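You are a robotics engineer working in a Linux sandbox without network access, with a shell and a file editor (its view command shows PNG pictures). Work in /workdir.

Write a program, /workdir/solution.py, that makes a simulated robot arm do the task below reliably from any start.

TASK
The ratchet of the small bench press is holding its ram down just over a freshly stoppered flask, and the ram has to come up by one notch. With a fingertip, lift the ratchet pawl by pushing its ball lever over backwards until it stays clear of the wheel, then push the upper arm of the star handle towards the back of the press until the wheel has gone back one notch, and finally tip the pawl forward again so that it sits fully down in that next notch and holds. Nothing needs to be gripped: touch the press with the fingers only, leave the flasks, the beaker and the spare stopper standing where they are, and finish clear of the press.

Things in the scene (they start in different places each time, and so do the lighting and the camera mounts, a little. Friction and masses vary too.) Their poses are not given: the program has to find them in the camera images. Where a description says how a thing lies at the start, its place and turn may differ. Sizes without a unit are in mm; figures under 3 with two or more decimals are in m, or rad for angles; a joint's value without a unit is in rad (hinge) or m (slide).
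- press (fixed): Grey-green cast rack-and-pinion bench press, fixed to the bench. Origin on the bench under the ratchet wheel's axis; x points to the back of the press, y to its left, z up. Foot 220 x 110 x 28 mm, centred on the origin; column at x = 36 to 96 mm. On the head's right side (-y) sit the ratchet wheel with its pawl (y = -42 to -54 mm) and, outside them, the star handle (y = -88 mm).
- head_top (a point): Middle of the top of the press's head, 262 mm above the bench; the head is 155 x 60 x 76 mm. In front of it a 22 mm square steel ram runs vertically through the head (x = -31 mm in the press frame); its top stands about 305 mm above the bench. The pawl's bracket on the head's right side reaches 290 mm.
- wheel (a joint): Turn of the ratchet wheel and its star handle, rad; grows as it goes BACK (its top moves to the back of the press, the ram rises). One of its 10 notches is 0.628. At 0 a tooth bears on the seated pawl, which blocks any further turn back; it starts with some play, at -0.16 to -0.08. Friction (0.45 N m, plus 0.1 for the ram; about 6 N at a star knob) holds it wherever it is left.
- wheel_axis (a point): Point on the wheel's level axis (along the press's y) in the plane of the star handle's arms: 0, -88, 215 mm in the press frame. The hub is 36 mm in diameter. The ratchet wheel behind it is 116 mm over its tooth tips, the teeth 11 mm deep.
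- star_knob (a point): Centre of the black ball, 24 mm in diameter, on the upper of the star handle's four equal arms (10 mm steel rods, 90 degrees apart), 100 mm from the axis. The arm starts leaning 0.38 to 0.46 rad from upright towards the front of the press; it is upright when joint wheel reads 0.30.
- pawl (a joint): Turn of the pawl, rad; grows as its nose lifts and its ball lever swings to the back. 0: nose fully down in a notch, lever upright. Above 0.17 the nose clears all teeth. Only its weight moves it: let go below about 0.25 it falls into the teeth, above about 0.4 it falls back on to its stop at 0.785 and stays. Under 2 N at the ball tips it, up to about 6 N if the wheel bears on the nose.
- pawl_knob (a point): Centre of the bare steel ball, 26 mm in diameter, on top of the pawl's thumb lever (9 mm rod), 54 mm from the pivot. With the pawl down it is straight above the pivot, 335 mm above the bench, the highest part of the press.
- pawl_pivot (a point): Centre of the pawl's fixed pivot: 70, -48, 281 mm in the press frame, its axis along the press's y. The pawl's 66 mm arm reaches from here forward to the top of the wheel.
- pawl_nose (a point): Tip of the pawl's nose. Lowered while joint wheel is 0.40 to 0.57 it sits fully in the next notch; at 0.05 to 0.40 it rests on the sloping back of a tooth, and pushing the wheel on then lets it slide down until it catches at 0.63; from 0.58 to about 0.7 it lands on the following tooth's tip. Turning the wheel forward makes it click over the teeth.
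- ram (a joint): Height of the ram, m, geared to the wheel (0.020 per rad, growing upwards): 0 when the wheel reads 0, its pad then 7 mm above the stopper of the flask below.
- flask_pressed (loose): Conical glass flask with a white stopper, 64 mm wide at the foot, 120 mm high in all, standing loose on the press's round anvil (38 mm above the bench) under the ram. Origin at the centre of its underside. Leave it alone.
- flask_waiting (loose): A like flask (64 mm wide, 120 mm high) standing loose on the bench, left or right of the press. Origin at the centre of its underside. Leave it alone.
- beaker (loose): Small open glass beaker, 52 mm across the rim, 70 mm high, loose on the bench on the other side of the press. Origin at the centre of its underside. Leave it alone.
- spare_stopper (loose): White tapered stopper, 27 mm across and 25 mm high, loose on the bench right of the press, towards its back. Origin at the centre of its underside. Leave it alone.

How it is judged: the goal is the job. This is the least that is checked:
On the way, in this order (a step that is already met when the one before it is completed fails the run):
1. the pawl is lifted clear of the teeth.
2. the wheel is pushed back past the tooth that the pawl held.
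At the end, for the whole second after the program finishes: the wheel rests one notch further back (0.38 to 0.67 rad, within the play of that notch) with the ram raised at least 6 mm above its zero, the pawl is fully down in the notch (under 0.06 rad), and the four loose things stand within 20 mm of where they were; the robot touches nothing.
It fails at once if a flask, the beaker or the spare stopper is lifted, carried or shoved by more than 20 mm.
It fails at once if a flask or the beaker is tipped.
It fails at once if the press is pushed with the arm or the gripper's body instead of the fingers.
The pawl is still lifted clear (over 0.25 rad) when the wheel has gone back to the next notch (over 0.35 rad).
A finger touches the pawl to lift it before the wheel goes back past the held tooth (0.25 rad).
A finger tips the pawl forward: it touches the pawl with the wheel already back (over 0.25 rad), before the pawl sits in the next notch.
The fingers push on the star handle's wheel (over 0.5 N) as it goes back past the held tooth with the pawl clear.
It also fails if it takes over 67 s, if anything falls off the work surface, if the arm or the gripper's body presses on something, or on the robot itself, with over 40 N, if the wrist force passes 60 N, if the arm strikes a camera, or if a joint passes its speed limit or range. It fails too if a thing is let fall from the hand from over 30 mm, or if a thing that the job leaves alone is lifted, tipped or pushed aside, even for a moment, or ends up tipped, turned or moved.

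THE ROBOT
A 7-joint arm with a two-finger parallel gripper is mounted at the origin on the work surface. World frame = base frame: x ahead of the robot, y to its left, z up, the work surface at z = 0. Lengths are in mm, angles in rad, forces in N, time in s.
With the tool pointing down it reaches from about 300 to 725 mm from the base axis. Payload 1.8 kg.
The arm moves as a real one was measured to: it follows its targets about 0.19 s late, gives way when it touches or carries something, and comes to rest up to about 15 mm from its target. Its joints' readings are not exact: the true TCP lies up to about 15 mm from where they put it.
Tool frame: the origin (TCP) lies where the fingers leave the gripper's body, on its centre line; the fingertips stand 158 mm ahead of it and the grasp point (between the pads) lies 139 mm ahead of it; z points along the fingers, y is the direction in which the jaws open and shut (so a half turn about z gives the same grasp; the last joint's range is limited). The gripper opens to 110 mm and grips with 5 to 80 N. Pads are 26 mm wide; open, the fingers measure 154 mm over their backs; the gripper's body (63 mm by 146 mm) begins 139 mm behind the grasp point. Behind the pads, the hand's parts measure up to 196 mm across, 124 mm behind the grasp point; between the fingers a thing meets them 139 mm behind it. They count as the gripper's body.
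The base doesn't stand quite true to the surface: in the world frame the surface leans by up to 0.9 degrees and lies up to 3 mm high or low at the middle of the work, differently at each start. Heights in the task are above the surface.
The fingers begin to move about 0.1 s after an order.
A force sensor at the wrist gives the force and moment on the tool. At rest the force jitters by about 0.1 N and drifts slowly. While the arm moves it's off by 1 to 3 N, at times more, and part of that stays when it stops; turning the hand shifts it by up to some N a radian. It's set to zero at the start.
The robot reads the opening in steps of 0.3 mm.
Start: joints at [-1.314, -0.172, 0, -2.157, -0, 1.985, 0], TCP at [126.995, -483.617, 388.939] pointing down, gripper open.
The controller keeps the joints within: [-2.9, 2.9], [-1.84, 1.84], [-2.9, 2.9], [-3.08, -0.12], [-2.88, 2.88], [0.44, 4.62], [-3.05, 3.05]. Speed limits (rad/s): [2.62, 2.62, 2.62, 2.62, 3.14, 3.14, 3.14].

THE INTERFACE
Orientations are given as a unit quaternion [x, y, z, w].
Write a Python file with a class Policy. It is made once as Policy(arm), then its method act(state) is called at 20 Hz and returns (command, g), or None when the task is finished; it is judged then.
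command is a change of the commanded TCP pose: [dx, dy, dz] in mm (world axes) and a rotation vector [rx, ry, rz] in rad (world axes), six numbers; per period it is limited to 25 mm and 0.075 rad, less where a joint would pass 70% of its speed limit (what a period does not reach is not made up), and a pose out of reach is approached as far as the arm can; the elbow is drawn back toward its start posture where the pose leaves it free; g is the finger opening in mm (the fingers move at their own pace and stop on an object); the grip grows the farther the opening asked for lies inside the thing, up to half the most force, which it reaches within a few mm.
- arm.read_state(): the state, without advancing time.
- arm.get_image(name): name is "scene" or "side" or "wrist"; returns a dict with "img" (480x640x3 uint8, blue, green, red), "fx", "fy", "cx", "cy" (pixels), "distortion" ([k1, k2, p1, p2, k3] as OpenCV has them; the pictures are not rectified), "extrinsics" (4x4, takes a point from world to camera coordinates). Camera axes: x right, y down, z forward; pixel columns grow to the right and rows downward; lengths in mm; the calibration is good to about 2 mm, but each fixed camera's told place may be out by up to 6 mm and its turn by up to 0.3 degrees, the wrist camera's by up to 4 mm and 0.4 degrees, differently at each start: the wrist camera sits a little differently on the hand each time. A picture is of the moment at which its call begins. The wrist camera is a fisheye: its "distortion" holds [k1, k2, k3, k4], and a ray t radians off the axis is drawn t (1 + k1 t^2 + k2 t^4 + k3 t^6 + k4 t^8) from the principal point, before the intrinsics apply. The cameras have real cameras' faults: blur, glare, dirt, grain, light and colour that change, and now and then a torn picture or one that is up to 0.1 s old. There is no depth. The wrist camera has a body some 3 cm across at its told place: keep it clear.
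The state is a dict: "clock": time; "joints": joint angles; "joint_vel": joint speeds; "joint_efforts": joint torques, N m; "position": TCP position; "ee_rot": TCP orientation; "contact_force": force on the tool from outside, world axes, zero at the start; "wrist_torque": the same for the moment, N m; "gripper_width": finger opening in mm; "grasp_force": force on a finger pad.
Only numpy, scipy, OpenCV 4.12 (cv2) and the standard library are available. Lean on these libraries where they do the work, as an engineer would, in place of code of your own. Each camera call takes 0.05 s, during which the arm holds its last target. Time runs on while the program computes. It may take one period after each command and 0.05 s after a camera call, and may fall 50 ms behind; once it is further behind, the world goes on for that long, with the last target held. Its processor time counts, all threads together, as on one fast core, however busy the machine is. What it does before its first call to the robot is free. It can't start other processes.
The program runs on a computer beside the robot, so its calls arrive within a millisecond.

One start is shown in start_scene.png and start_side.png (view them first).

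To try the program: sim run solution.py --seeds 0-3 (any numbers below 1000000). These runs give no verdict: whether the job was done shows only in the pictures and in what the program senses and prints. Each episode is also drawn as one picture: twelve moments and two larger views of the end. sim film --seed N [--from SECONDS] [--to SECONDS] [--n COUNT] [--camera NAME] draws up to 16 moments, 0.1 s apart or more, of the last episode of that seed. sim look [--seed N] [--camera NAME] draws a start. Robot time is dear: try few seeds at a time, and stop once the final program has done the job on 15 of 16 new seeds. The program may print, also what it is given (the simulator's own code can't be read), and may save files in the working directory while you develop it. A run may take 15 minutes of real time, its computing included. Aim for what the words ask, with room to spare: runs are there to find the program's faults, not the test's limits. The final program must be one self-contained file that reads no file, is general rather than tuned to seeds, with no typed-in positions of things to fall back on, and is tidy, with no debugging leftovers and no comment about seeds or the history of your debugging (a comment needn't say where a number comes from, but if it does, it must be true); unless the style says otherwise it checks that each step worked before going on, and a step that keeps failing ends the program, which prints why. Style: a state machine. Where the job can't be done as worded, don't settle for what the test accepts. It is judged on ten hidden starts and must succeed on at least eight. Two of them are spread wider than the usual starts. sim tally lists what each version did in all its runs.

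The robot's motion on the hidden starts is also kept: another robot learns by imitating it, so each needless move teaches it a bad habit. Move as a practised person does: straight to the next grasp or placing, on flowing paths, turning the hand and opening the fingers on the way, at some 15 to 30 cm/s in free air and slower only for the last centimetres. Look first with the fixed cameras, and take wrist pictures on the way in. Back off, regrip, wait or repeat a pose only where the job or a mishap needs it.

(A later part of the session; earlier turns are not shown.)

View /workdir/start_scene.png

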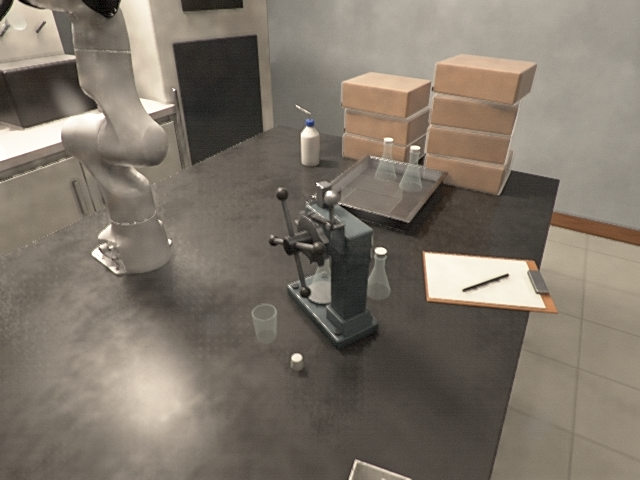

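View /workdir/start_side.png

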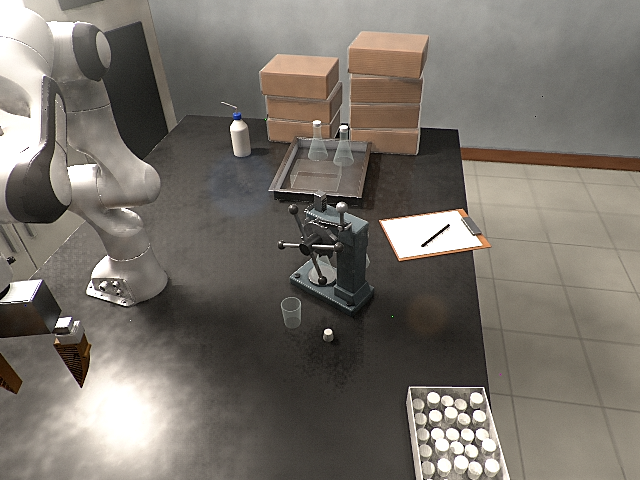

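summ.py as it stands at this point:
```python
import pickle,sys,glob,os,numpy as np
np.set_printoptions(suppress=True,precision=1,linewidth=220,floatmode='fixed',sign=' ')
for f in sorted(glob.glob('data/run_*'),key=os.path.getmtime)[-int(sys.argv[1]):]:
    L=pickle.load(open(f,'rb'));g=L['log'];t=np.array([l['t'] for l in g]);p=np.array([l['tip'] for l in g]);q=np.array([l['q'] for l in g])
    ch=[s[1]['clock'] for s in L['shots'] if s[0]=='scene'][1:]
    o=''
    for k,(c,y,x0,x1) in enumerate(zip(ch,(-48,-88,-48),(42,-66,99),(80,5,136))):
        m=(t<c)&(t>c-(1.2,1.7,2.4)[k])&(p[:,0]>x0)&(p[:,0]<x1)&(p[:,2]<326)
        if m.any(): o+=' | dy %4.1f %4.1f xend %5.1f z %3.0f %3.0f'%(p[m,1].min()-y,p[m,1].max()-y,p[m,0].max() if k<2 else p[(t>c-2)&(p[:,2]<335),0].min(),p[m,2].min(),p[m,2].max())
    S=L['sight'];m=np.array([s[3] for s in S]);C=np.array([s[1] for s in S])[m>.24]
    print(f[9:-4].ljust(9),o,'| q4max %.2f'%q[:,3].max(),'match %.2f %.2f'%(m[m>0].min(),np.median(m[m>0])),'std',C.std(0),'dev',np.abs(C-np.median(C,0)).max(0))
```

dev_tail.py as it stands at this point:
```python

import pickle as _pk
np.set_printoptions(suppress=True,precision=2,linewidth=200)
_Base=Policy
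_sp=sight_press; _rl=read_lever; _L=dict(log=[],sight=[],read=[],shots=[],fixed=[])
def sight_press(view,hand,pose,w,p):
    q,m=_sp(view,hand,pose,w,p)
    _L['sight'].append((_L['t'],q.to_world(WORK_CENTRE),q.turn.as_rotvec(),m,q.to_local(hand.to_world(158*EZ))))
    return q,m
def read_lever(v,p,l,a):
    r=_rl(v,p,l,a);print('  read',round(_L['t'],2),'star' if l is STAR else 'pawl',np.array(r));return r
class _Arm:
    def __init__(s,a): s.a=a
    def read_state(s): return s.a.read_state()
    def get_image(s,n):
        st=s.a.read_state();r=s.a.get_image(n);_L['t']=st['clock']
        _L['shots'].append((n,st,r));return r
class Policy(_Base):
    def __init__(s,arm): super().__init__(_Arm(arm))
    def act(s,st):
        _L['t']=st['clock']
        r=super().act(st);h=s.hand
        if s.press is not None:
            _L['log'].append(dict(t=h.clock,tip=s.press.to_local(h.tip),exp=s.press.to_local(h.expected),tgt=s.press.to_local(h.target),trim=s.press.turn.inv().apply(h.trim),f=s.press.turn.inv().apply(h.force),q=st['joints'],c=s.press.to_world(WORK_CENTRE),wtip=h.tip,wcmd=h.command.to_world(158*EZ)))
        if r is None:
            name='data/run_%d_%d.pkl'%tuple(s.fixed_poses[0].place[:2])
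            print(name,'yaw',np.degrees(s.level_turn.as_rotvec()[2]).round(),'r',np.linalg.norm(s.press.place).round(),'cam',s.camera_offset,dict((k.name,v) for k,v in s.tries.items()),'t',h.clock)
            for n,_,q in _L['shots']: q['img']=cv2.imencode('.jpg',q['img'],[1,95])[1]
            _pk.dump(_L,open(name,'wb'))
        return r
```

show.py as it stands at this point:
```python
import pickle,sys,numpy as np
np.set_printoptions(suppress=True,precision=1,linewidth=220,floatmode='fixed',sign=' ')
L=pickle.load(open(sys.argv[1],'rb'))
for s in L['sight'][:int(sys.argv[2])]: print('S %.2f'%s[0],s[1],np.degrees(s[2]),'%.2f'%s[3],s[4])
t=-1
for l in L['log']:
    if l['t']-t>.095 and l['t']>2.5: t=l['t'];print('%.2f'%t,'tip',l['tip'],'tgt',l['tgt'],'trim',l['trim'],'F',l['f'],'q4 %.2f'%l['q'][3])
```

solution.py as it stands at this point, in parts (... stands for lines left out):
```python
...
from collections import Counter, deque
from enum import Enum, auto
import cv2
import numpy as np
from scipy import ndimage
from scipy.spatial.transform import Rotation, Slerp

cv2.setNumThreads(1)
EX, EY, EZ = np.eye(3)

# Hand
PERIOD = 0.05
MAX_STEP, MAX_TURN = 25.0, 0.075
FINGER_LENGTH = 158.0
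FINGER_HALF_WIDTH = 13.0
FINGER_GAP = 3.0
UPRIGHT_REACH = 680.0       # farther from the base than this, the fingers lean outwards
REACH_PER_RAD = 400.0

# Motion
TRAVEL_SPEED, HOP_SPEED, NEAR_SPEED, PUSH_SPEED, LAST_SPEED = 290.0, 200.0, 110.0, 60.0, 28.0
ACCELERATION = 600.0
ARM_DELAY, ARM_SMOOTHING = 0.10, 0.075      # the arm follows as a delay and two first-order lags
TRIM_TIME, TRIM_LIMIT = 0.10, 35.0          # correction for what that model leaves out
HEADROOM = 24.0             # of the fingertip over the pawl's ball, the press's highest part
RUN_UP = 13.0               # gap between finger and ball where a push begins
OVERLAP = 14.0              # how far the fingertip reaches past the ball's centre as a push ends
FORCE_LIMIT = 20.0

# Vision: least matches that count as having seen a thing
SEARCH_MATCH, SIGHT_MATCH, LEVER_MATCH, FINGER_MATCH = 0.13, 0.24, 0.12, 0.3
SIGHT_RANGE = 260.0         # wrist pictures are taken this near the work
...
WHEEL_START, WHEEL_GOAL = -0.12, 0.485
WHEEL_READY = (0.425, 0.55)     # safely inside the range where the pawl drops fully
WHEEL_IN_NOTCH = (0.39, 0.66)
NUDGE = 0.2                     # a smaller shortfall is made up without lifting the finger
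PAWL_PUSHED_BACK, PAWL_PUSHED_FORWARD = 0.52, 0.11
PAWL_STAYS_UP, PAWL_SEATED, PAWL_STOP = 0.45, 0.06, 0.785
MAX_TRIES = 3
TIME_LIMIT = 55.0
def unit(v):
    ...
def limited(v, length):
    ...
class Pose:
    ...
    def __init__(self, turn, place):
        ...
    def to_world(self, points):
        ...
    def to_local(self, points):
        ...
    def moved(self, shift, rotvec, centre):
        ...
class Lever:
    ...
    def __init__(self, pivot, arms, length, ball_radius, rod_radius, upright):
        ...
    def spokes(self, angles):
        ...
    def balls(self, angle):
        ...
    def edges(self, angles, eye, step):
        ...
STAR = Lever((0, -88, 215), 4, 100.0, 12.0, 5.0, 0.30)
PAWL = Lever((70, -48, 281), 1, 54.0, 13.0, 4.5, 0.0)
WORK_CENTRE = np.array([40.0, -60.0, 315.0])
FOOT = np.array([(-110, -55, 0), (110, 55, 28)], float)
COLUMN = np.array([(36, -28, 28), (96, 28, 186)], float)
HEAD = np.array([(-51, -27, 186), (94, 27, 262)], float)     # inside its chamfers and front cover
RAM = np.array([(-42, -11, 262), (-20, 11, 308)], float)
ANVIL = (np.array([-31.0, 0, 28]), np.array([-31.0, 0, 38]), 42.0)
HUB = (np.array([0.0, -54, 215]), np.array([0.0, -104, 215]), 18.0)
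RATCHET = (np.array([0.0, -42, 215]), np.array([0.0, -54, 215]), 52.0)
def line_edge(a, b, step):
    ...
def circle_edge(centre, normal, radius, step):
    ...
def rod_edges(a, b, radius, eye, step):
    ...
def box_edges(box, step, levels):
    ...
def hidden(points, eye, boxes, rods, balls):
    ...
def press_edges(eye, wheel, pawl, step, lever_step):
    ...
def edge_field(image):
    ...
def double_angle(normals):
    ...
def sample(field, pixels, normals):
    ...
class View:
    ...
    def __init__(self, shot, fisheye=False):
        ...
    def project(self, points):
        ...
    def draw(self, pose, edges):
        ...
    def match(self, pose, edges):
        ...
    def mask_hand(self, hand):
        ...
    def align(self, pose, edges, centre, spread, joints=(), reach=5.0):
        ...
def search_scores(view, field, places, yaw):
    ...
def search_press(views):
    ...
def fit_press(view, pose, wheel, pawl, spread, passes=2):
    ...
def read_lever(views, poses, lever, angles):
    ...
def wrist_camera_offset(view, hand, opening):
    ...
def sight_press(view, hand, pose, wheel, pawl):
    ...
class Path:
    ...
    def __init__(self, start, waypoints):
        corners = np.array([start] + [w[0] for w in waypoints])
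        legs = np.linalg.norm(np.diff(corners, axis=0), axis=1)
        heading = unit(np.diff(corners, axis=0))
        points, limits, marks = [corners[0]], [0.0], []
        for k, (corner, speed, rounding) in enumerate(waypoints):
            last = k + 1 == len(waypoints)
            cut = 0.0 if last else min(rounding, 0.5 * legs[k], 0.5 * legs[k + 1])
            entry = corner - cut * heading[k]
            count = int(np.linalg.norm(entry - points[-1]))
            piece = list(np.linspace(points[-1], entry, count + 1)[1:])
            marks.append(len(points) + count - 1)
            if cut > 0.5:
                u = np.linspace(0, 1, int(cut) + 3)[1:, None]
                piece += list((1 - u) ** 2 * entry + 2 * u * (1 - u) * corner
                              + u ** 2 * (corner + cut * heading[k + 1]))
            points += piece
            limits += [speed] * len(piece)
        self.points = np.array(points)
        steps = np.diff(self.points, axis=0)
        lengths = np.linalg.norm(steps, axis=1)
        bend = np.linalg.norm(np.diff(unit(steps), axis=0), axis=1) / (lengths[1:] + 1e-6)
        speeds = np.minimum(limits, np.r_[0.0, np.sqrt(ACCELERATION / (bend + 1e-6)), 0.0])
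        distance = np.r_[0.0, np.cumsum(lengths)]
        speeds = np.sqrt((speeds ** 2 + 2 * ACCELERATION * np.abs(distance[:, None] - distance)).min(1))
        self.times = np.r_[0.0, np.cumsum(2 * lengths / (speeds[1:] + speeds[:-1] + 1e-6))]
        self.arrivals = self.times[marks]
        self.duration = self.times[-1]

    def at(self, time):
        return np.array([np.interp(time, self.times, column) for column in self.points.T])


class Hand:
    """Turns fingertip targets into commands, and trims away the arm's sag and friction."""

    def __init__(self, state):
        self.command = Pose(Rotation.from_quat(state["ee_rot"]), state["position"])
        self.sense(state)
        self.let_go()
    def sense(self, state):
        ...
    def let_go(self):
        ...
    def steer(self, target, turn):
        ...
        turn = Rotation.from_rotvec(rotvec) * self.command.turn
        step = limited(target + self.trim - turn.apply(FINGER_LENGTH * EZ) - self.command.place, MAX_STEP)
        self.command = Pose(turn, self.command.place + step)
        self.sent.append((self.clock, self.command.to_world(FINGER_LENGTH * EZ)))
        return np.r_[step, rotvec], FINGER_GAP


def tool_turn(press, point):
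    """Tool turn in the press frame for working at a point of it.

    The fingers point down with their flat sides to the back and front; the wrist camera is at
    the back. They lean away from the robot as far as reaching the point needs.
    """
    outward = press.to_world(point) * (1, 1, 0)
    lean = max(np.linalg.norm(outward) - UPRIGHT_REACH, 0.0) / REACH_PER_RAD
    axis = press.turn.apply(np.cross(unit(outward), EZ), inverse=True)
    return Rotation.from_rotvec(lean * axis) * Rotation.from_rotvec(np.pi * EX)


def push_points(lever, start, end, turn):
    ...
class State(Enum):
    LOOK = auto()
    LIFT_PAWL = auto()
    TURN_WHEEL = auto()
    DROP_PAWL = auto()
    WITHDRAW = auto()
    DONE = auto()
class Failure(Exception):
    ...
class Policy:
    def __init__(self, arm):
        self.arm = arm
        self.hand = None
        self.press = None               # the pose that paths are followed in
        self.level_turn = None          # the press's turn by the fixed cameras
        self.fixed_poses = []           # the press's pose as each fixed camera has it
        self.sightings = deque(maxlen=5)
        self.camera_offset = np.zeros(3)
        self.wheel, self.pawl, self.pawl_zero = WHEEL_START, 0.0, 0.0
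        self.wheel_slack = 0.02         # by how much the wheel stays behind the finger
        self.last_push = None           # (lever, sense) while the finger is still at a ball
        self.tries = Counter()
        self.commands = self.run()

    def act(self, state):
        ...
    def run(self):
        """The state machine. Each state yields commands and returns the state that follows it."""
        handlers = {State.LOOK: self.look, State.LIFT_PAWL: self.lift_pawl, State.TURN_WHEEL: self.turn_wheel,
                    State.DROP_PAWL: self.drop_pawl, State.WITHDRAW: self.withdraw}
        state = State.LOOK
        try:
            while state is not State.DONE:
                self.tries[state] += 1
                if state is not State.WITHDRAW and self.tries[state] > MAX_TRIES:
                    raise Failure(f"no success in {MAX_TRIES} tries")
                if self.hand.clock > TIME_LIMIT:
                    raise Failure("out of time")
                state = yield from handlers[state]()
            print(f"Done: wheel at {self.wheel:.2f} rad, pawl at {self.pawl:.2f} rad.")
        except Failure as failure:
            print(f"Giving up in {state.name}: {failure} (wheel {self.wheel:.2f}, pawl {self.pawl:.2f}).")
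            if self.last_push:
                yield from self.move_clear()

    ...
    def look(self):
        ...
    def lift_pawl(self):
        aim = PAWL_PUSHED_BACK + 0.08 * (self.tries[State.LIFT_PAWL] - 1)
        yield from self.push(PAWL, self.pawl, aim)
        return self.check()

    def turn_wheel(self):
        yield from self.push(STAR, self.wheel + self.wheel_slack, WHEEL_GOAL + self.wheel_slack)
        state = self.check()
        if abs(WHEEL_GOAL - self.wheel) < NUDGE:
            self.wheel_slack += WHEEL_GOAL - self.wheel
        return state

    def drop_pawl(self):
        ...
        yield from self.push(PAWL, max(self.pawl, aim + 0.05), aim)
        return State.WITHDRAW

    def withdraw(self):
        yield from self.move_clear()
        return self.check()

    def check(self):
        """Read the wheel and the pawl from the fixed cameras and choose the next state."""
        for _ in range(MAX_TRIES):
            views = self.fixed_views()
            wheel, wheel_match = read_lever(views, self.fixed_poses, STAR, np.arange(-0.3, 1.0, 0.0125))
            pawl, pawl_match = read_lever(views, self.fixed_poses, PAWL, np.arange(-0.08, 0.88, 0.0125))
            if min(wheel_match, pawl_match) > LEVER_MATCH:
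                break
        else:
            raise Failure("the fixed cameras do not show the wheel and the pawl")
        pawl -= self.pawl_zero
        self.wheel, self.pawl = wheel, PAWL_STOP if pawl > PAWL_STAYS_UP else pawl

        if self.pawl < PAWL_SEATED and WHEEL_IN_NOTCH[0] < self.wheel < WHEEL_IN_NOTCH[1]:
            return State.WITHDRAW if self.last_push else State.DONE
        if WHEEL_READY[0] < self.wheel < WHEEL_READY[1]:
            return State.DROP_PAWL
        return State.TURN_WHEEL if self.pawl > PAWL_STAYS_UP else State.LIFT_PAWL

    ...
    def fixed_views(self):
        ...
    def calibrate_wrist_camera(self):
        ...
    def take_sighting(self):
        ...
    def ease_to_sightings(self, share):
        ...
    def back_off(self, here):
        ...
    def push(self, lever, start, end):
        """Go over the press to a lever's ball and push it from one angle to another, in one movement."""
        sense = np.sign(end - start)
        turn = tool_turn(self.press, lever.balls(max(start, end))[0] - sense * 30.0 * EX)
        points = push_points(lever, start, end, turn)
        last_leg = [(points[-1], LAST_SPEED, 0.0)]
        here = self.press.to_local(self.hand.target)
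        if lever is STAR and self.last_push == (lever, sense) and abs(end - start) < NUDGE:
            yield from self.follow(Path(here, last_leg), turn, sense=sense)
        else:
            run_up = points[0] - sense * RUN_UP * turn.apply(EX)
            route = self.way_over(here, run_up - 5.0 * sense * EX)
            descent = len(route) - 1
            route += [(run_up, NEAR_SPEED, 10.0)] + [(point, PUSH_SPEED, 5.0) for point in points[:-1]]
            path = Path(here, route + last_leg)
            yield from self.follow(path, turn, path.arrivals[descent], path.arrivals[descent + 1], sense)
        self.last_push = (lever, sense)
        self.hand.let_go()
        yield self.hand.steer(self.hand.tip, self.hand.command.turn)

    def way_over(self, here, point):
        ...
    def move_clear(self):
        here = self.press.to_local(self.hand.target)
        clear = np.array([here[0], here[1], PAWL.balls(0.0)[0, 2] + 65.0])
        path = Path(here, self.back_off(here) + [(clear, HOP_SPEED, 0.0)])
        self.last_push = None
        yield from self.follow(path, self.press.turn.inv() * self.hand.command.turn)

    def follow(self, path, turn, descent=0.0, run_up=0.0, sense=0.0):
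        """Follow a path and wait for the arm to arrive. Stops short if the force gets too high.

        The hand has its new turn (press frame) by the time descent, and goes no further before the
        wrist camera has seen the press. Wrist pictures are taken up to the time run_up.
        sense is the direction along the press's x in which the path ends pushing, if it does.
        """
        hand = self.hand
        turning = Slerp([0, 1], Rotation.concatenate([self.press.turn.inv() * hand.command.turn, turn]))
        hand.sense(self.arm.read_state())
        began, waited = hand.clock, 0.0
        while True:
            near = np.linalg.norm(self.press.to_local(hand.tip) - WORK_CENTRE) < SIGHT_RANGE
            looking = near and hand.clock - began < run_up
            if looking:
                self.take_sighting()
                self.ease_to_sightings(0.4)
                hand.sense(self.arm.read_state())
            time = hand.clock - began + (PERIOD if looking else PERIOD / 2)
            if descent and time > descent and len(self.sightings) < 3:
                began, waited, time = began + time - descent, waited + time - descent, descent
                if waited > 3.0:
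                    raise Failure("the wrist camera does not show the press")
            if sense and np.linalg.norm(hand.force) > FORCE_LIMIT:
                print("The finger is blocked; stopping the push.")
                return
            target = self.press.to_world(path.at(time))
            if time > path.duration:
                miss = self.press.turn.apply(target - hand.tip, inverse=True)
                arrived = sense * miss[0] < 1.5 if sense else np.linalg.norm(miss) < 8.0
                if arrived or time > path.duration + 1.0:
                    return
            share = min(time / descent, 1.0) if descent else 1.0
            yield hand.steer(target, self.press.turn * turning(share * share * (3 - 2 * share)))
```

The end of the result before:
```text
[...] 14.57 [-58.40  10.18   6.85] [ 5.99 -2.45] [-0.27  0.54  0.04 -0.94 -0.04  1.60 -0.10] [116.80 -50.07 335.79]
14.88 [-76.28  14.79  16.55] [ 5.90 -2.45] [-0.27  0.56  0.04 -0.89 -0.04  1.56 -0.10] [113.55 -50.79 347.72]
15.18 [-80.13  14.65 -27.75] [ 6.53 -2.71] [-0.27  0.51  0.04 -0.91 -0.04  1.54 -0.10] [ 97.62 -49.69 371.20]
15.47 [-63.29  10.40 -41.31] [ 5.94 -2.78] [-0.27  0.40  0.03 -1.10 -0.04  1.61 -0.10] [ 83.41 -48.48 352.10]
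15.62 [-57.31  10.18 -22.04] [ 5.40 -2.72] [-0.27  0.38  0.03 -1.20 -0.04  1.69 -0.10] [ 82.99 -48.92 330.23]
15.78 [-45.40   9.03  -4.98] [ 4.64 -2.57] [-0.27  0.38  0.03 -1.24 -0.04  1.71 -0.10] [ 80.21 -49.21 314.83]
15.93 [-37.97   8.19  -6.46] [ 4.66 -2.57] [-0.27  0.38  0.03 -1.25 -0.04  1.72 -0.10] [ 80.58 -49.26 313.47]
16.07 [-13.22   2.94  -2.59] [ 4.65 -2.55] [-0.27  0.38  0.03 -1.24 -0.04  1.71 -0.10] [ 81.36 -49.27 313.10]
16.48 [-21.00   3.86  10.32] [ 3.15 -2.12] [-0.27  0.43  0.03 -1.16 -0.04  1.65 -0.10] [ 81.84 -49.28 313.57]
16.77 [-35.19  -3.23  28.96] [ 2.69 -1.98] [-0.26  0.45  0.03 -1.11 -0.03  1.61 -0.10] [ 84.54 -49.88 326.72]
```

```bash
cd /workdir; python3 - <<'E'
exec(open('ed.py').read())
rep('''MAX_STEP, MAX_TURN = 25.0, 0.075
''','''MAX_STEP, MAX_TURN = 25.0, 0.075
MAX_JOINT_STEP = 0.6 * PERIOD * np.array([2.62, 2.62, 2.62, 2.62, 3.14, 3.14, 3.14])
# Modified Denavit-Hartenberg rows (a, d, twist in quarter turns); the last link ends at the TCP.
LINKS = ((0, 333, 0), (0, 0, -1), (0, 316, 1), (82.5, 0, 1), (-82.5, 384, -1), (0, 0, 1), (88, 190.5, 1))
''')
rep("# Hand\n","# Arm and hand\n")
rep("UPRIGHT_REACH = 680.0","UPRIGHT_REACH = 668.0")
rep("FINGER_GAP = 3.0","FINGER_GAP = 4.0")
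rep("TRIM_TIME, TRIM_LIMIT = 0.10, 35.0          # correction for what that model leaves out\n","TRIM_TIME, TRIM_LIMIT = 0.10, 45.0          # correction for what that model leaves out\nTRACKING_GAIN = 0.5\n")
between("class Hand:","def tool_turn",'''def jacobian(joints):
    """The TCP's shift and turn per rad of each joint (6 x 7)."""
    turn, place, axes, origins = np.eye(3), np.zeros(3), [], []
    for (a, d, twist), angle in zip(LINKS, joints):
        place = place + a * turn[:, 0]
        turn = turn @ cv2.Rodrigues(twist * np.pi / 2 * EX)[0] @ cv2.Rodrigues(angle * EZ)[0]
        place = place + d * turn[:, 2]
        axes.append(turn[:, 2])
        origins.append(place)
    return np.hstack([np.cross(axes, place - np.array(origins)), axes]).T


class Hand:
    """Turns fingertip targets into commands, and trims away the arm's sag and friction.

    The controller drops whatever part of a command is too fast, so no step asks for more than
    it takes; that keeps the commanded pose known.
    """

    def __init__(self, state):
        self.command = Pose(Rotation.from_quat(state["ee_rot"]), state["position"])
        self.joints = np.array(state["joints"], float)      # as commanded
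        self.strain = 0.0               # share of the joints' pace that the last command used
        self.sense(state)
        self.let_go(np.zeros(3))

    def sense(self, state):
        self.clock, self.force = state["clock"], np.asarray(state["contact_force"])
        self.pose = Pose(Rotation.from_quat(state["ee_rot"]), state["position"])
        self.tip = self.pose.to_world(FINGER_LENGTH * EZ)

    def let_go(self, free_trim):
        """Stop pressing: stay where the fingertip is, with the trim that held in free air."""
        self.target, self.trim = self.tip, free_trim
        self.halfway = self.expected = np.array([self.tip + free_trim, self.tip])
        self.sent = deque([(self.clock, self.expected)], maxlen=8)

    def advance_model(self, dt):
        """Where an ideal arm would be by now: row 0 following the commands, row 1 the targets."""
        share = 1 - np.exp(-dt / 10 / ARM_SMOOTHING)
        for moment in self.clock - ARM_DELAY - dt * np.linspace(0.95, 0.05, 10):
            due = next((p for t, p in reversed(self.sent) if t <= moment), self.sent[0][1])
            self.halfway = self.halfway + share * (due - self.halfway)
            self.expected = self.expected + share * (self.halfway - self.expected)

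    def steer(self, target, turn):
        """The command that moves the fingertip to target with the tool turned as given."""
        dt = self.clock - self.sent[-1][0]
        self.advance_model(dt)
        disturbance, error = self.expected - self.tip
        self.trim = limited(self.trim + (1 - np.exp(-dt / TRIM_TIME)) * (disturbance - self.trim), TRIM_LIMIT)
        self.target = target
        aim = target + self.trim + TRACKING_GAIN * limited(error, 6.0)

        step = np.r_[aim - turn.apply(FINGER_LENGTH * EZ) - self.command.place,
                     (turn * self.command.turn.inv()).as_rotvec()]
        joint_step = np.linalg.pinv(jacobian(self.joints)) @ step
        demand = max(np.abs(joint_step / MAX_JOINT_STEP).max(), np.linalg.norm(step[:3]) / MAX_STEP,
                     np.linalg.norm(step[3:]) / MAX_TURN)
        self.strain = demand * PERIOD / max(dt, PERIOD)
        step, joint_step = step / max(demand, 1.0), joint_step / max(demand, 1.0)
        self.joints += joint_step
        self.command = Pose(Rotation.from_rotvec(step[3:]) * self.command.turn, self.command.place + step[:3])
        self.sent.append((self.clock, np.array([self.command.to_world(FINGER_LENGTH * EZ), target])))
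        return step, FINGER_GAP


''')
rep('''        self.duration = self.times[-1]

''','''        self.duration = self.times[-1]
        self.ground = np.r_[0.0, np.cumsum(np.linalg.norm(steps[:, :2], axis=1))]

    def covered(self, time):
        """Level distance travelled by then."""
        return np.interp(time, self.times, self.ground)

''')
rep('''        self.hand.let_go()
        yield self.hand.steer''','''        self.hand.let_go(self.free_trim)
        yield self.hand.steer''')
rep('''        self.tries = Counter()''','''        self.free_trim = np.zeros(3)    # the hand's trim just before the last push
        self.tries = Counter()''')
rep('''            looking = near and hand.clock - began < run_up
''','''            approaching = hand.clock - began < run_up
            looking = approaching and near and hand.strain < 0.5
            if approaching:
                self.free_trim = hand.trim
''')
rep('''            share = min(time / descent, 1.0) if descent else 1.0
            yield hand.steer(target, self.press.turn * turning(share * share * (3 - 2 * share)))''','''            share = min(path.covered(time) / (path.covered(descent) + 1e-6), 1.0) if descent else 1.0
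            yield hand.steer(target, self.press.turn * turning(share))''')
rep("PAWL.balls(0.0)[0, 2] + 65.0","PAWL.balls(0.0)[0, 2] + 55.0")
between("    def check(self)","    # Looking",'''    def check(self, hoped):
        """Read the wheel and the pawl from the fixed cameras and choose the next state.

        Any other than the hoped-for one has to be borne out by a second pair of pictures.
        """
        doubted = False
        for _ in range(2 * MAX_TRIES):
            views = self.fixed_views()
            wheel, wheel_match = read_lever(views, self.fixed_poses, STAR, np.arange(-0.3, 1.0, 0.0125))
            pawl, pawl_match = read_lever(views, self.fixed_poses, PAWL, np.arange(-0.08, 0.88, 0.0125))
            if min(wheel_match, pawl_match) > LEVER_MATCH:
                pawl -= self.pawl_zero
                self.wheel, self.pawl = wheel, PAWL_STOP if pawl > PAWL_STAYS_UP else pawl
                state = self.next_state()
                if state is hoped or doubted:
                    return state
                doubted = True
        raise Failure("the fixed cameras do not show the wheel and the pawl")

    def next_state(self):
        if self.pawl < PAWL_SEATED and WHEEL_IN_NOTCH[0] < self.wheel < WHEEL_IN_NOTCH[1]:
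            return State.WITHDRAW if self.last_push else State.DONE
        if WHEEL_READY[0] < self.wheel < WHEEL_READY[1]:
            return State.DROP_PAWL
        return State.TURN_WHEEL if self.pawl > PAWL_STAYS_UP else State.LIFT_PAWL

''')
rep("self.pawl, aim)\n        return self.check()","self.pawl, aim)\n        return self.check(State.TURN_WHEEL)")
rep("state = self.check()","state = self.check(State.DROP_PAWL)")
rep("move_clear()\n        return self.check()","move_clear()\n        return self.check(State.DONE)")
save()
E
sed -i "s/exp=s.press.to_local(h.expected)/exp=s.press.to_local(h.expected[1]),strain=h.strain,qc=h.joints.copy()/" dev_tail.py
sed -i "s/'q4 %.2f'%l\['q'\]\[3\]/'q4 %.2f %.2f st %.2f'%(l['q'][3],l['qc'][3],l['strain'])/" show.py
cat solution.py dev_tail.py > dev.py; sim run dev.py --seeds 2-4 | grep -v 'drawn\|printed'; python3 summ.py 3; python3 show.py data/run_605* 100
```

```text
seed 2: ran (13.94 s, 0.39 s of it while the program computed)
  peaks (forces smoothed over 0.04 s; joint_speed as a share of its limit): {'wrist_N': 8.1, 'joint_speed': 0.4}
      read 0.05 pawl [-0.01  0.31]
      read 4.74 star [-0.11  0.41]
      read 4.74 pawl [0.76 0.22]
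      read 8.34 star [0.49 0.43]
      read 8.34 pawl [0.79 0.38]
      read 12.59 star [0.49 0.44]
      read 12.59 pawl [-0.01  0.3 ]
    Done: wheel at 0.49 rad, pawl at 0.00 rad.
    data/run_502_55.pkl yaw 7.0 r 513.0 cam [ 3.87 -0.6  -0.99] {'LOOK': 1, 'LIFT_PAWL': 1, 'TURN_WHEEL': 1, 'DROP_PAWL': 1, 'WITHDRAW': 1} t 12.5417
seed 3: ran (13.84 s, 0.49 s of it while the program computed)
  peaks (forces smoothed over 0.04 s; joint_speed as a share of its limit): {'wrist_N': 7.81, 'joint_speed': 0.34}
      read 0.05 pawl [0.   0.52]
      read 4.63 star [-0.15  0.43]
      read 4.63 pawl [0.81 0.35]
      read 8.28 star [0.49 0.4 ]
      read 8.28 pawl [0.81 0.38]
      read 12.43 star [0.49 0.4 ]
      read 12.43 pawl [0.01 0.5 ]
    Done: wheel at 0.49 rad, pawl at 0.01 rad.
    data/run_605_-106.pkl yaw -8.0 r 619.0 cam [0.63 0.33 1.5 ] {'LOOK': 1, 'LIFT_PAWL': 1, 'TURN_WHEEL': 1, 'DROP_PAWL': 1, 'WITHDRAW': 1} t 12.3833
seed 4: ran (14.29 s, 0.59 s of it while the program computed)
  peaks (forces smoothed over 0.04 s; joint_speed as a share of its limit): {'wrist_N': 7.9, 'joint_speed': 0.37}
      read 0.05 pawl [-0.01  0.44]
      read 5.14 star [-0.12  0.33]
      read 5.14 pawl [0.78 0.14]
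      read 8.74 star [0.49 0.36]
      read 8.74 pawl [0.79 0.24]
      read 12.89 star [0.49 0.36]
      read 12.89 pawl [-0.02  0.3 ]
    Done: wheel at 0.49 rad, pawl at -0.01 rad.
    data/run_642_69.pkl yaw -31.0 r 663.0 cam [ 0.24 -0.1  -3.02] {'LOOK': 1, 'LIFT_PAWL': 1, 'TURN_WHEEL': 1, 'DROP_PAWL': 1, 'WITHDRAW': 1} t 12.8417
3 run
605_-106   | dy -1.4  1.0 xend  70.3 z 311 318 | dy  1.2  1.8 xend  -5.9 z 290 300 | dy -6.2 -1.3 xend 104.4 z 314 326 | q4max -1.04 match 0.36 0.50 std [ 2.6  0.7  3.9] dev [  8.5   1.9  20.9]
642_69     | dy -0.6  1.5 xend  70.9 z 310 320 | dy -1.2  2.1 xend  -5.6 z 289 300 | dy -2.7  1.7 xend 103.5 z 314 325 | q4max -0.99 match 0.41 0.56 std [ 1.6  1.2  4.6] dev [  7.3   4.1  24.2]
502_55     | dy -1.2  0.7 xend  69.7 z 312 317 | dy  2.0  3.0 xend  -5.6 z 290 300 | dy -5.9 -0.6 xend 102.5 z 303 324 | q4max -1.26 match 0.29 0.51 std [ 1.1  1.5  1.0] dev [ 2.1  4.6  3.4]
S 2.63 [ 635.1 -180.7  315.3] [-1.0 -1.2 -8.3] 0.36 [ -98.7 -147.3  380.7]
S 2.78 [ 633.3 -182.1  316.4] [-0.7 -1.6 -8.8] 0.41 [ -66.7 -120.9  383.4]
S 2.93 [ 633.8 -182.6  318.0] [-0.5 -1.3 -8.1] 0.45 [-42.7 -99.1 378.7]
S 3.03 [ 634.7 -182.0  317.4] [-1.1 -0.9 -8.5] 0.43 [-27.7 -88.4 376.1]
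S 3.13 [ 634.8 -181.9  319.2] [-0.6 -1.2 -8.5] 0.52 [-12.2 -75.5 372.5]
S 3.23 [ 638.9 -181.8  319.0] [-0.7  1.4 -8.1] 0.46 [ -4.0 -65.2 368.6]
S 3.33 [ 633.7 -181.3  319.1] [-0.5 -1.1 -8.3] 0.46 [ 13.4 -56.5 366.2]
S 3.43 [ 642.0 -182.2  320.6] [-0.7 -0.1 -8.2] 0.41 [  9.5 -52.0 356.8]
S 3.53 [ 642.5 -182.2  321.3] [-0.6  0.0 -8.5] 0.43 [ 13.4 -50.7 346.8]
S 4.68 [ 636.4 -181.6  318.7] [-0.0 -0.0 -8.3] 0.00 [ 72.3 -50.4 309.3]
S 4.78 [ 637.4 -181.8  318.9] [-0.0 -0.0 -8.3] 0.00 [ 71.6 -53.5 311.2]
S 4.88 [ 638.0 -181.8  319.0] [-0.0 -0.0 -8.3] 0.00 [ 70.4 -55.8 313.3]
S 4.98 [ 639.7 -179.9  317.4] [-0.9 -0.7 -7.9] 0.40 [ 67.9 -57.6 315.9]
S 5.08 [ 633.5 -180.9  311.5] [-0.5  0.9 -7.6] 0.36 [ 71.9 -53.2 323.7]
S 5.18 [ 633.0 -181.7  297.5] [-0.1  0.5 -8.6] 0.39 [ 69.1 -48.7 341.5]
S 5.28 [ 634.2 -180.1  319.1] [-0.6 -1.5 -9.2] 0.55 [ 65.2 -48.7 329.0]
S 5.38 [ 634.3 -180.1  319.5] [-0.8 -1.6 -9.1] 0.57 [ 61.4 -50.1 341.9]
S 5.78 [ 634.2 -180.2  316.7] [-0.8 -1.0 -9.7] 0.43 [ 17.2 -63.8 359.1]
S 5.93 [ 634.5 -182.0  318.8] [-0.5 -0.9 -9.1] 0.48 [-15.6 -70.4 356.9]
S 6.03 [ 634.2 -182.4  319.4] [-0.6 -0.8 -9.0] 0.53 [-37.0 -76.3 357.0]
S 6.13 [ 634.2 -182.3  317.7] [-0.7 -0.5 -8.9] 0.50 [-56.4 -81.6 358.4]
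S 6.23 [ 633.3 -182.3  317.4] [-0.6 -1.8 -8.9] 0.52 [-69.0 -83.7 357.3]
S 6.33 [ 633.4 -182.2  317.6] [-0.7 -1.8 -8.9] 0.54 [-77.7 -83.8 348.3]
S 6.43 [ 634.0 -181.9  316.6] [-0.7 -1.6 -8.9] 0.53 [-82.1 -83.3 334.9]
S 6.53 [ 635.3 -181.7  316.1] [-0.6 -0.3 -8.6] 0.48 [-84.4 -83.4 317.4]
S 8.38 [ 633.2 -180.8  318.5] [-0.7 -1.3 -8.9] 0.60 [ -4.7 -87.3 296.3]
S 8.48 [ 633.2 -180.8  318.5] [-0.7 -1.3 -8.9] 0.59 [ -5.2 -87.2 295.4]
S 8.58 [ 633.3 -180.8  318.4] [-0.7 -1.3 -8.9] 0.60 [ -5.8 -87.0 294.4]
S 8.68 [ 633.3 -180.7  318.4] [-0.8 -1.2 -8.9] 0.60 [ -7.9 -87.3 295.6]
S 8.78 [ 633.6 -180.8  318.3] [-0.8 -1.1 -8.9] 0.56 [-10.2 -88.2 301.6]
S 8.88 [ 633.5 -181.0  318.5] [-0.8 -1.1 -8.8] 0.54 [-11.3 -88.8 312.2]
S 8.98 [ 633.3 -181.1  318.7] [-0.8 -1.3 -8.9] 0.56 [-14.7 -88.2 325.9]
S 9.08 [ 633.3 -181.1  318.1] [-0.9 -1.3 -8.9] 0.54 [-15.8 -86.8 340.7]
S 9.18 [ 633.9 -181.7  319.0] [-0.7 -0.6 -8.9] 0.49 [-12.5 -83.7 350.4]
S 9.28 [ 633.8 -181.8  319.9] [-0.6 -1.1 -9.0] 0.54 [ -4.4 -79.9 356.1]
S 9.38 [ 634.9 -181.9  320.1] [-0.6 -0.8 -9.1] 0.50 [  6.7 -75.5 356.4]
S 9.48 [ 641.2 -182.2  320.0] [-0.6  1.6 -7.9] 0.51 [ 17.4 -71.4 353.0]
S 9.58 [ 635.1 -181.8  321.4] [-0.3 -0.3 -8.5] 0.47 [ 46.9 -66.8 349.5]
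S 9.68 [ 634.2 -181.6  319.5] [-0.0 -0.0 -8.3] 0.00 [ 70.3 -63.1 350.0]
S 9.83 [ 634.5 -181.7  319.7] [-0.0 -0.0 -8.3] 0.00 [101.8 -58.5 352.2]
S 9.93 [ 634.6 -181.7  319.9] [-0.0 -0.0 -8.3] 0.00 [122.3 -56.1 356.1]
S 10.03 [ 634.8 -181.7  319.9] [-0.0 -0.0 -8.3] 0.00 [136.8 -54.0 356.6]
S 10.13 [ 634.8 -181.7  320.0] [-0.0 -0.0 -8.3] 0.00 [146.2 -52.0 350.7]
S 10.23 [ 634.9 -181.8  320.0] [-0.0 -0.0 -8.3] 0.00 [149.6 -50.6 338.6]
2.53 tip [-121.7 -176.7  374.4] tgt [ -63.5 -128.3  384.9] trim [ -3.8 -10.2  -0.0] F [-0.8 -0.7  1.1] q4 -1.77 -1.59 st 0.53
2.68 tip [ -89.9 -147.9  381.1] tgt [ -33.6 -101.7  381.5] trim [ -3.5 -12.4   0.8] F [ 0.0  0.3 -0.9] q4 -1.71 -1.51 st 0.53
2.83 tip [ -62.2 -124.8  382.0] tgt [-11.3 -82.0 378.0] trim [ -2.8 -13.1   1.8] F [-0.4  0.2  0.8] q4 -1.63 -1.44 st 0.52
2.98 tip [ -36.3 -101.1  378.8] tgt [ 10.1 -63.0 374.4] trim [ -1.6 -11.9   3.3] F [-0.8 -0.6 -0.6] q4 -1.56 -1.38 st 0.42
3.08 tip [-20.1 -85.4 376.2] tgt [ 19.8 -54.7 368.7] trim [ -1.0 -10.9   4.3] F [-2.5 -0.4 -1.2] q4 -1.51 -1.36 st 0.24
3.18 tip [ -4.5 -72.1 373.9] tgt [ 26.1 -49.8 358.9] trim [ -0.8 -10.0   5.0] F [-0.7  0.4 -0.5] q4 -1.46 -1.37 st 0.23
3.28 tip [  8.2 -61.4 370.6] tgt [ 29.1 -48.1 345.4] trim [-0.3 -9.3  5.5] F [ 0.9  0.5  0.2] q4 -1.42 -1.40 st 0.27
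3.38 tip [ 15.2 -54.1 364.0] tgt [ 30.1 -48.1 334.3] trim [ 1.5 -8.8  5.9] F [-0.6  0.0  0.5] q4 -1.39 -1.42 st 0.22
3.48 tip [ 19.3 -50.7 354.7] tgt [ 31.0 -48.1 323.4] trim [ 3.5 -8.0  5.9] F [-0.8  0.8  0.2] q4 -1.38 -1.43 st 0.23
3.58 tip [ 22.4 -50.5 345.1] tgt [ 32.4 -48.1 315.5] trim [ 4.1 -6.9  5.2] F [-1.5  0.2  0.2] q4 -1.38 -1.43 st 0.20
3.68 tip [ 27.6 -51.5 335.4] tgt [ 36.0 -48.1 313.1] trim [ 3.8 -5.5  4.5] F [-0.3 -0.1  0.3] q4 -1.38 -1.43 st 0.10
3.78 tip [ 31.6 -51.6 325.4] tgt [ 42.7 -48.1 313.1] trim [ 3.5 -4.2  4.1] F [-0.1 -0.5 -0.0] q4 -1.38 -1.41 st 0.18
3.88 tip [ 34.7 -49.9 317.2] tgt [ 48.6 -48.1 313.8] trim [ 3.4 -3.5  4.3] F [-0.5 -0.0 -0.6] q4 -1.38 -1.37 st 0.27
3.98 tip [ 36.8 -47.9 312.5] tgt [ 54.6 -48.1 314.5] trim [ 4.3 -3.6  5.2] F [-0.8 -0.2 -0.9] q4 -1.38 -1.31 st 0.39
4.08 tip [ 41.4 -46.8 312.6] tgt [ 60.6 -48.1 314.5] trim [ 5.5 -4.0  5.6] F [-1.4  0.3 -0.6] q4 -1.37 -1.26 st 0.25
4.18 tip [ 49.6 -47.4 315.8] tgt [ 66.4 -48.1 313.8] trim [ 5.3 -4.0  4.6] F [-0.6  0.5 -1.0] q4 -1.33 -1.25 st 0.11
4.28 tip [ 57.6 -48.4 318.2] tgt [ 69.8 -48.1 313.1] trim [ 4.8 -3.8  3.0] F [-0.4  0.2  0.4] q4 -1.29 -1.25 st 0.06
4.38 tip [ 64.4 -49.1 317.1] tgt [ 71.4 -48.1 312.8] trim [ 4.0 -3.5  2.1] F [-0.7 -0.6  0.4] q4 -1.26 -1.25 st 0.01
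4.48 tip [ 68.9 -49.4 313.2] tgt [ 71.4 -48.1 312.8] trim [ 3.2 -3.0  2.5] F [-0.5  0.1  0.1] q4 -1.25 -1.25 st 0.05
4.73 tip [ 71.4 -51.8 309.8] tgt [ 67.5 -49.4 312.4] trim [ 1.5 -5.9  7.0] F [-0.5  0.4 -0.5] q4 -1.24 -1.24 st 0.06
4.83 tip [ 70.9 -54.9 312.2] tgt [ 61.2 -49.4 316.3] trim [ 1.3 -3.8  5.6] F [-0.7  0.2 -0.6] q4 -1.22 -1.27 st 0.16
4.93 tip [ 69.5 -55.8 314.0] tgt [ 59.3 -49.4 323.7] trim [ 0.7 -1.6  4.7] F [-0.6 -0.5 -0.2] q4 -1.22 -1.26 st 0.13
5.03 tip [ 67.6 -54.1 314.8] tgt [ 59.2 -49.4 336.7] trim [-1.3 -0.2  4.9] F [-0.1 -0.3 -1.0] q4 -1.21 -1.22 st 0.28
5.13 tip [ 65.0 -51.3 316.9] tgt [ 56.7 -50.1 348.1] trim [-2.8  0.0  5.8] F [ 0.4 -0.1 -1.5] q4 -1.21 -1.19 st 0.28
5.23 tip [ 61.7 -48.8 324.8] tgt [ 49.9 -51.9 354.3] trim [-3.2 -0.2  6.7] F [-0.1 -0.8 -1.1] q4 -1.20 -1.18 st 0.19
5.33 tip [ 60.0 -48.6 337.4] tgt [ 37.7 -55.2 356.2] trim [-3.0 -0.2  6.5] F [ 0.3  0.8 -0.1] q4 -1.18 -1.25 st 0.43
5.43 tip [ 56.8 -51.6 350.1] tgt [ 19.8 -60.0 356.2] trim [-2.8  0.5  4.9] F [ 0.1  0.6  1.6] q4 -1.15 -1.33 st 0.79
5.53 tip [ 51.2 -56.2 358.7] tgt [  5.3 -63.9 356.2] trim [-4.0  1.8  2.8] F [-0.3  0.1  0.7] q4 -1.15 -1.46 st 0.69
5.63 tip [ 41.4 -58.9 361.2] tgt [-14.1 -69.1 356.2] trim [-6.2  2.6  0.9] F [ 0.6 -0.1  0.8] q4 -1.18 -1.56 st 0.57
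5.73 tip [ 24.5 -61.0 358.9] tgt [-33.4 -74.2 356.2] trim [-8.1  2.4  0.1] F [-0.2  0.3  0.7] q4 -1.26 -1.64 st 0.47
5.83 tip [  5.0 -65.5 357.6] tgt [-57.0 -80.6 356.2] trim [-9.8  2.3 -0.2] F [ 0.1  0.3 -0.9] q4 -1.30 -1.72 st 0.62
5.98 tip [-26.4 -75.0 358.0] tgt [-75.4 -85.6 351.1] trim [-9.3  3.7 -1.5] F [-0.6  0.4 -0.0] q4 -1.43 -1.81 st 0.43
6.08 tip [-47.3 -81.2 358.5] tgt [-81.3 -87.3 342.5] trim [-8.1  4.9 -2.7] F [-0.9 -0.9 -0.4] q4 -1.51 -1.86 st 0.28
6.18 tip [-64.2 -84.5 357.0] tgt [-82.8 -88.0 329.4] trim [-6.8  5.8 -4.0] F [-0.9 -1.4  1.0] q4 -1.58 -1.90 st 0.29
6.28 tip [-75.8 -84.9 351.2] tgt [-82.1 -88.0 318.3] trim [-5.5  5.8 -4.6] F [-2.0  0.1  1.1] q4 -1.66 -1.92 st 0.24
6.38 tip [-81.4 -83.9 339.6] tgt [-81.3 -88.0 307.3] trim [-4.3  4.9 -3.9] F [-1.4  0.5  0.2] q4 -1.72 -1.93 st 0.19
6.48 tip [-83.1 -83.3 325.1] tgt [-80.5 -88.0 296.4] trim [-3.4  3.8 -1.5] F [-1.1  0.1  0.2] q4 -1.78 -1.95 st 0.15
6.58 tip [-83.6 -84.2 311.4] tgt [-79.4 -88.0 287.7] trim [-2.2  3.0  1.6] F [-0.9  0.6 -0.4] q4 -1.82 -1.96 st 0.12
6.68 tip [-83.7 -86.3 300.8] tgt [-76.3 -88.0 284.8] trim [-1.1  2.8  3.6] F [-1.1  0.6 -0.8] q4 -1.86 -1.95 st 0.13
6.78 tip [-83.2 -88.2 294.0] tgt [-69.6 -88.0 284.4] trim [-0.0  3.0  4.3] F [-0.3 -0.1 -1.1] q4 -1.88 -1.92 st 0.17
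6.88 tip [-81.5 -88.9 291.0] tgt [-63.8 -88.0 285.9] trim [ 1.5  3.3  3.8] F [-0.8 -0.2 -0.7] q4 -1.88 -1.90 st 0.17
6.98 tip [-78.1 -88.6 289.3] tgt [-58.5 -88.0 288.6] trim [ 3.6  3.4  3.0] F [-0.9  0.1 -0.4] q4 -1.88 -1.87 st 0.22
7.08 tip [-73.6 -87.4 288.0] tgt [-53.0 -88.0 291.0] trim [ 6.0  3.1  2.6] F [-0.7 -0.1 -0.4] q4 -1.87 -1.83 st 0.23
7.18 tip [-67.5 -86.2 287.8] tgt [-47.4 -88.0 293.2] trim [ 7.9  2.4  2.5] F [-7.1 -1.3  2.5] q4 -1.85 -1.80 st 0.22
7.28 tip [-66.4 -86.8 288.8] tgt [-41.7 -88.0 295.0] trim [ 12.4   2.1   2.6] F [-7.2  0.6  0.3] q4 -1.83 -1.75 st 0.30
7.38 tip [-62.4 -86.6 290.8] tgt [-35.9 -88.0 296.5] trim [ 16.9   1.5   2.8] F [-8.5 -0.1  1.3] q4 -1.81 -1.70 st 0.29
7.48 tip [-55.1 -86.6 294.2] tgt [-30.0 -88.0 297.7] trim [ 20.0   0.9   2.3] F [-7.8  0.4  2.0] q4 -1.77 -1.67 st 0.23
7.58 tip [-45.6 -86.5 297.6] tgt [-24.1 -88.0 298.5] trim [ 21.4   0.4   1.3] F [-7.4 -0.0  2.6] q4 -1.73 -1.64 st 0.16
7.68 tip [-35.5 -86.5 299.8] tgt [-18.1 -88.0 299.0] trim [21.6 -0.2  0.1] F [-7.7  0.2  3.4] q4 -1.69 -1.62 st 0.09
7.78 tip [-26.2 -86.3 300.2] tgt [-12.1 -88.0 299.2] trim [20.9 -0.9 -0.7] F [-7.0  0.0  4.0] q4 -1.65 -1.60 st 0.10
7.88 tip [-18.4 -86.4 299.6] tgt [ -7.5 -88.0 299.0] trim [19.6 -1.6 -1.1] F [-6.2  0.6  4.8] q4 -1.62 -1.59 st 0.04
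7.98 tip [-12.5 -86.6 298.9] tgt [ -5.2 -88.0 298.9] trim [18.1 -2.2 -1.2] F [-6.4  1.0  3.7] q4 -1.60 -1.59 st 0.03
8.08 tip [ -8.4 -86.7 298.2] tgt [ -4.6 -88.0 298.9] trim [17.0 -2.7 -1.0] F [-5.5  1.5  3.4] q4 -1.58 -1.59 st 0.02
8.18 tip [ -5.9 -86.8 297.8] tgt [ -5.9 -86.8 297.8] trim [-3.4  3.8 -1.5] F [-5.7  1.2  3.0] q4 -1.57 -1.66 st 1.34
8.33 tip [ -5.3 -86.5 297.5] tgt [ -6.3 -86.8 298.0] trim [-3.3  3.3 -1.2] F [-3.6 -0.3  1.8] q4 -1.56 -1.69 st 0.11
8.43 tip [ -5.7 -86.2 297.0] tgt [-12.0 -86.8 300.6] trim [-1.4  2.4 -0.6] F [-1.3 -0.6  0.7] q4 -1.56 -1.71 st 0.16
8.53 tip [ -6.1 -86.0 295.7] tgt [-16.5 -86.8 306.0] trim [-1.0  2.0  0.6] F [-0.4 -0.2 -0.4] q4 -1.57 -1.72 st 0.18
8.63 tip [ -6.8 -86.5 295.1] tgt [-16.9 -86.8 316.1] trim [-2.1  1.8  2.0] F [-0.2  0.3 -1.2] q4 -1.58 -1.70 st 0.26
8.73 tip [ -9.5 -87.3 298.2] tgt [-16.8 -86.8 331.9] trim [-3.1  1.8  3.1] F [-0.9  0.2 -2.0] q4 -1.59 -1.66 st 0.34
8.83 tip [ -9.9 -88.6 306.9] tgt [-13.7 -86.1 344.9] trim [-5.3  2.4  3.1] F [-0.5  0.0 -0.6] q4 -1.60 -1.64 st 0.24
8.93 tip [-12.9 -88.8 319.2] tgt [ -6.4 -84.5 352.6] trim [-5.8  2.9  3.3] F [ 0.1 -0.9 -0.9] q4 -1.60 -1.61 st 0.22
9.03 tip [-15.9 -87.8 333.5] tgt [  6.0 -81.7 356.1] trim [-4.9  3.0  2.7] F [-0.7  0.6 -0.5] q4 -1.59 -1.57 st 0.26
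9.13 tip [-14.6 -85.7 346.5] tgt [ 24.3 -77.7 356.2] trim [-3.9  2.9  1.0] F [-1.8 -0.3 -0.5] q4 -1.57 -1.53 st 0.35
9.23 tip [ -7.9 -82.7 355.3] tgt [ 43.8 -73.4 356.2] trim [-2.4  2.4 -1.0] F [-1.6 -0.1  0.4] q4 -1.55 -1.50 st 0.36
9.33 tip [  1.1 -78.3 358.3] tgt [ 63.4 -69.0 356.2] trim [ 1.8  1.3 -2.5] F [-2.6 -1.1  0.4] q4 -1.53 -1.44 st 0.41
9.43 tip [ 16.9 -73.6 356.7] tgt [ 82.9 -64.7 356.2] trim [ 5.0  0.1 -2.6] F [-2.8 -0.3  0.2] q4 -1.50 -1.37 st 0.41
9.53 tip [ 37.3 -69.1 353.0] tgt [102.4 -60.4 356.2] trim [ 6.9 -1.2 -1.2] F [-1.7 -0.5  0.4] q4 -1.46 -1.30 st 0.45
9.63 tip [ 59.5 -65.0 350.0] tgt [121.9 -56.0 356.2] trim [ 7.6 -2.3  1.0] F [-1.7  0.0 -0.3] q4 -1.41 -1.23 st 0.44
9.73 tip [ 81.3 -61.3 349.4] tgt [138.1 -52.4 355.6] trim [ 8.1 -3.4  3.1] F [-0.4 -0.8 -0.6] q4 -1.35 -1.15 st 0.51
9.88 tip [112.6 -56.8 353.3] tgt [151.0 -49.4 347.5] trim [ 7.9 -4.0  4.2] F [ 0.4 -0.5  0.2] q4 -1.23 -1.10 st 0.26
9.98 tip [130.7 -54.4 356.0] tgt [153.9 -48.5 336.3] trim [ 6.7 -4.1  4.0] F [-0.0 -0.8 -0.7] q4 -1.15 -1.14 st 0.31
10.08 tip [142.7 -52.2 353.7] tgt [153.1 -48.4 324.5] trim [ 6.0 -4.1  3.8] F [-0.1  0.6  0.7] q4 -1.09 -1.20 st 0.37
10.18 tip [148.2 -50.2 343.8] tgt [152.0 -48.4 313.6] trim [ 6.4 -4.1  5.0] F [-0.4  0.1  0.1] q4 -1.04 -1.23 st 0.17
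10.28 tip [151.3 -49.3 331.5] tgt [149.5 -48.4 306.5] trim [ 6.0 -3.9  6.4] F [-0.1 -0.9 -0.1] q4 -1.04 -1.26 st 0.21
10.38 tip [154.1 -49.1 321.0] tgt [144.7 -48.4 304.0] trim [ 4.7 -3.7  7.1] F [-0.5  0.4 -0.8] q4 -1.06 -1.31 st 0.43
10.48 tip [155.8 -48.9 313.1] tgt [138.7 -48.4 303.9] trim [ 2.7 -3.5  7.5] F [-0.9 -0.2 -0.8] q4 -1.08 -1.37 st 0.37
10.58 tip [155.8 -48.9 307.3] tgt [133.9 -48.4 307.5] trim [-0.8 -3.3  8.1] F [ 0.4  0.0 -1.1] q4 -1.11 -1.41 st 0.21
10.68 tip [151.7 -49.3 304.8] tgt [129.6 -48.4 311.7] trim [-4.4 -3.0  8.7] F [-0.2 -0.3 -1.6] q4 -1.15 -1.44 st 0.20
10.78 tip [144.3 -49.7 307.4] tgt [125.0 -48.4 315.5] trim [-6.6 -2.4  8.2] F [-0.8  0.2 -1.4] q4 -1.19 -1.47 st 0.18
10.88 tip [135.6 -49.9 313.5] tgt [120.1 -48.3 318.9] trim [-7.2 -1.9  6.2] F [-0.5  0.1 -0.9] q4 -1.23 -1.49 st 0.12
10.98 tip [128.0 -49.9 320.3] tgt [114.9 -48.3 321.9] trim [-7.1 -1.3  3.1] F [ 0.5 -0.6  0.4] q4 -1.27 -1.51 st 0.14
11.08 tip [121.9 -49.7 324.6] tgt [109.6 -48.3 324.5] trim [-6.8 -0.7 -0.1] F [-0.2  0.4  0.1] q4 -1.30 -1.54 st 0.15
11.18 tip [116.0 -49.5 324.6] tgt [106.6 -48.3 325.7] trim [-5.8 -0.3 -1.6] F [-0.1  0.8  0.1] q4 -1.33 -1.54 st 0.02
11.28 tip [110.7 -49.3 322.1] tgt [104.7 -48.3 326.5] trim [-4.8  0.2 -1.0] F [-0.9 -0.1 -0.7] q4 -1.36 -1.54 st 0.09
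11.38 tip [106.6 -49.3 319.8] tgt [104.3 -48.3 326.7] trim [-3.6  0.6  0.7] F [-0.6  0.2 -0.5] q4 -1.38 -1.52 st 0.10
11.48 tip [104.5 -49.3 320.4] tgt [105.5 -49.3 319.9] trim [ 6.7 -4.1  4.7] F [-1.3 -0.1 -1.1] q4 -1.39 -1.48 st 0.05
11.58 tip [104.6 -50.1 322.3] tgt [109.4 -49.3 321.6] trim [ 6.9 -3.7  3.4] F [-0.8  0.5  0.5] q4 -1.39 -1.46 st 0.18
11.68 tip [104.4 -52.7 322.0] tgt [114.7 -49.3 326.0] trim [ 7.3 -2.1  2.7] F [-0.5 -0.2 -0.3] q4 -1.39 -1.42 st 0.24
11.78 tip [105.7 -54.2 321.6] tgt [114.6 -49.3 333.9] trim [ 8.3 -0.0  2.6] F [-1.6 -0.7 -1.0] q4 -1.38 -1.39 st 0.20
11.88 tip [111.0 -53.3 323.6] tgt [112.3 -49.3 347.6] trim [ 8.3  1.3  2.6] F [ 0.4 -0.1 -0.5] q4 -1.36 -1.37 st 0.32
11.98 tip [115.7 -50.4 328.7] tgt [109.2 -49.3 365.8] trim [ 7.1  1.6  2.9] F [ 0.2  0.5 -1.8] q4 -1.34 -1.34 st 0.40
12.08 tip [116.2 -47.9 338.7] tgt [106.9 -49.3 379.8] trim [ 6.0  1.2  3.4] F [-0.1  0.3 -1.5] q4 -1.30 -1.31 st 0.27
12.18 tip [113.9 -47.6 354.4] tgt [105.5 -49.3 387.8] trim [ 5.0  0.8  3.3] F [-0.9 -0.4 -0.2] q4 -1.26 -1.29 st 0.11
12.28 tip [111.3 -49.4 371.6] tgt [105.2 -49.3 390.0] trim [ 3.8  1.1  1.9] F [-1.4  0.1  1.5] q4 -1.22 -1.30 st 0.10
12.38 tip [109.5 -51.4 384.3] tgt [105.2 -49.3 390.0] trim [ 3.2  1.5  1.0] F [-1.0  0.2  1.1] q4 -1.19 -1.31 st 0.12
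```

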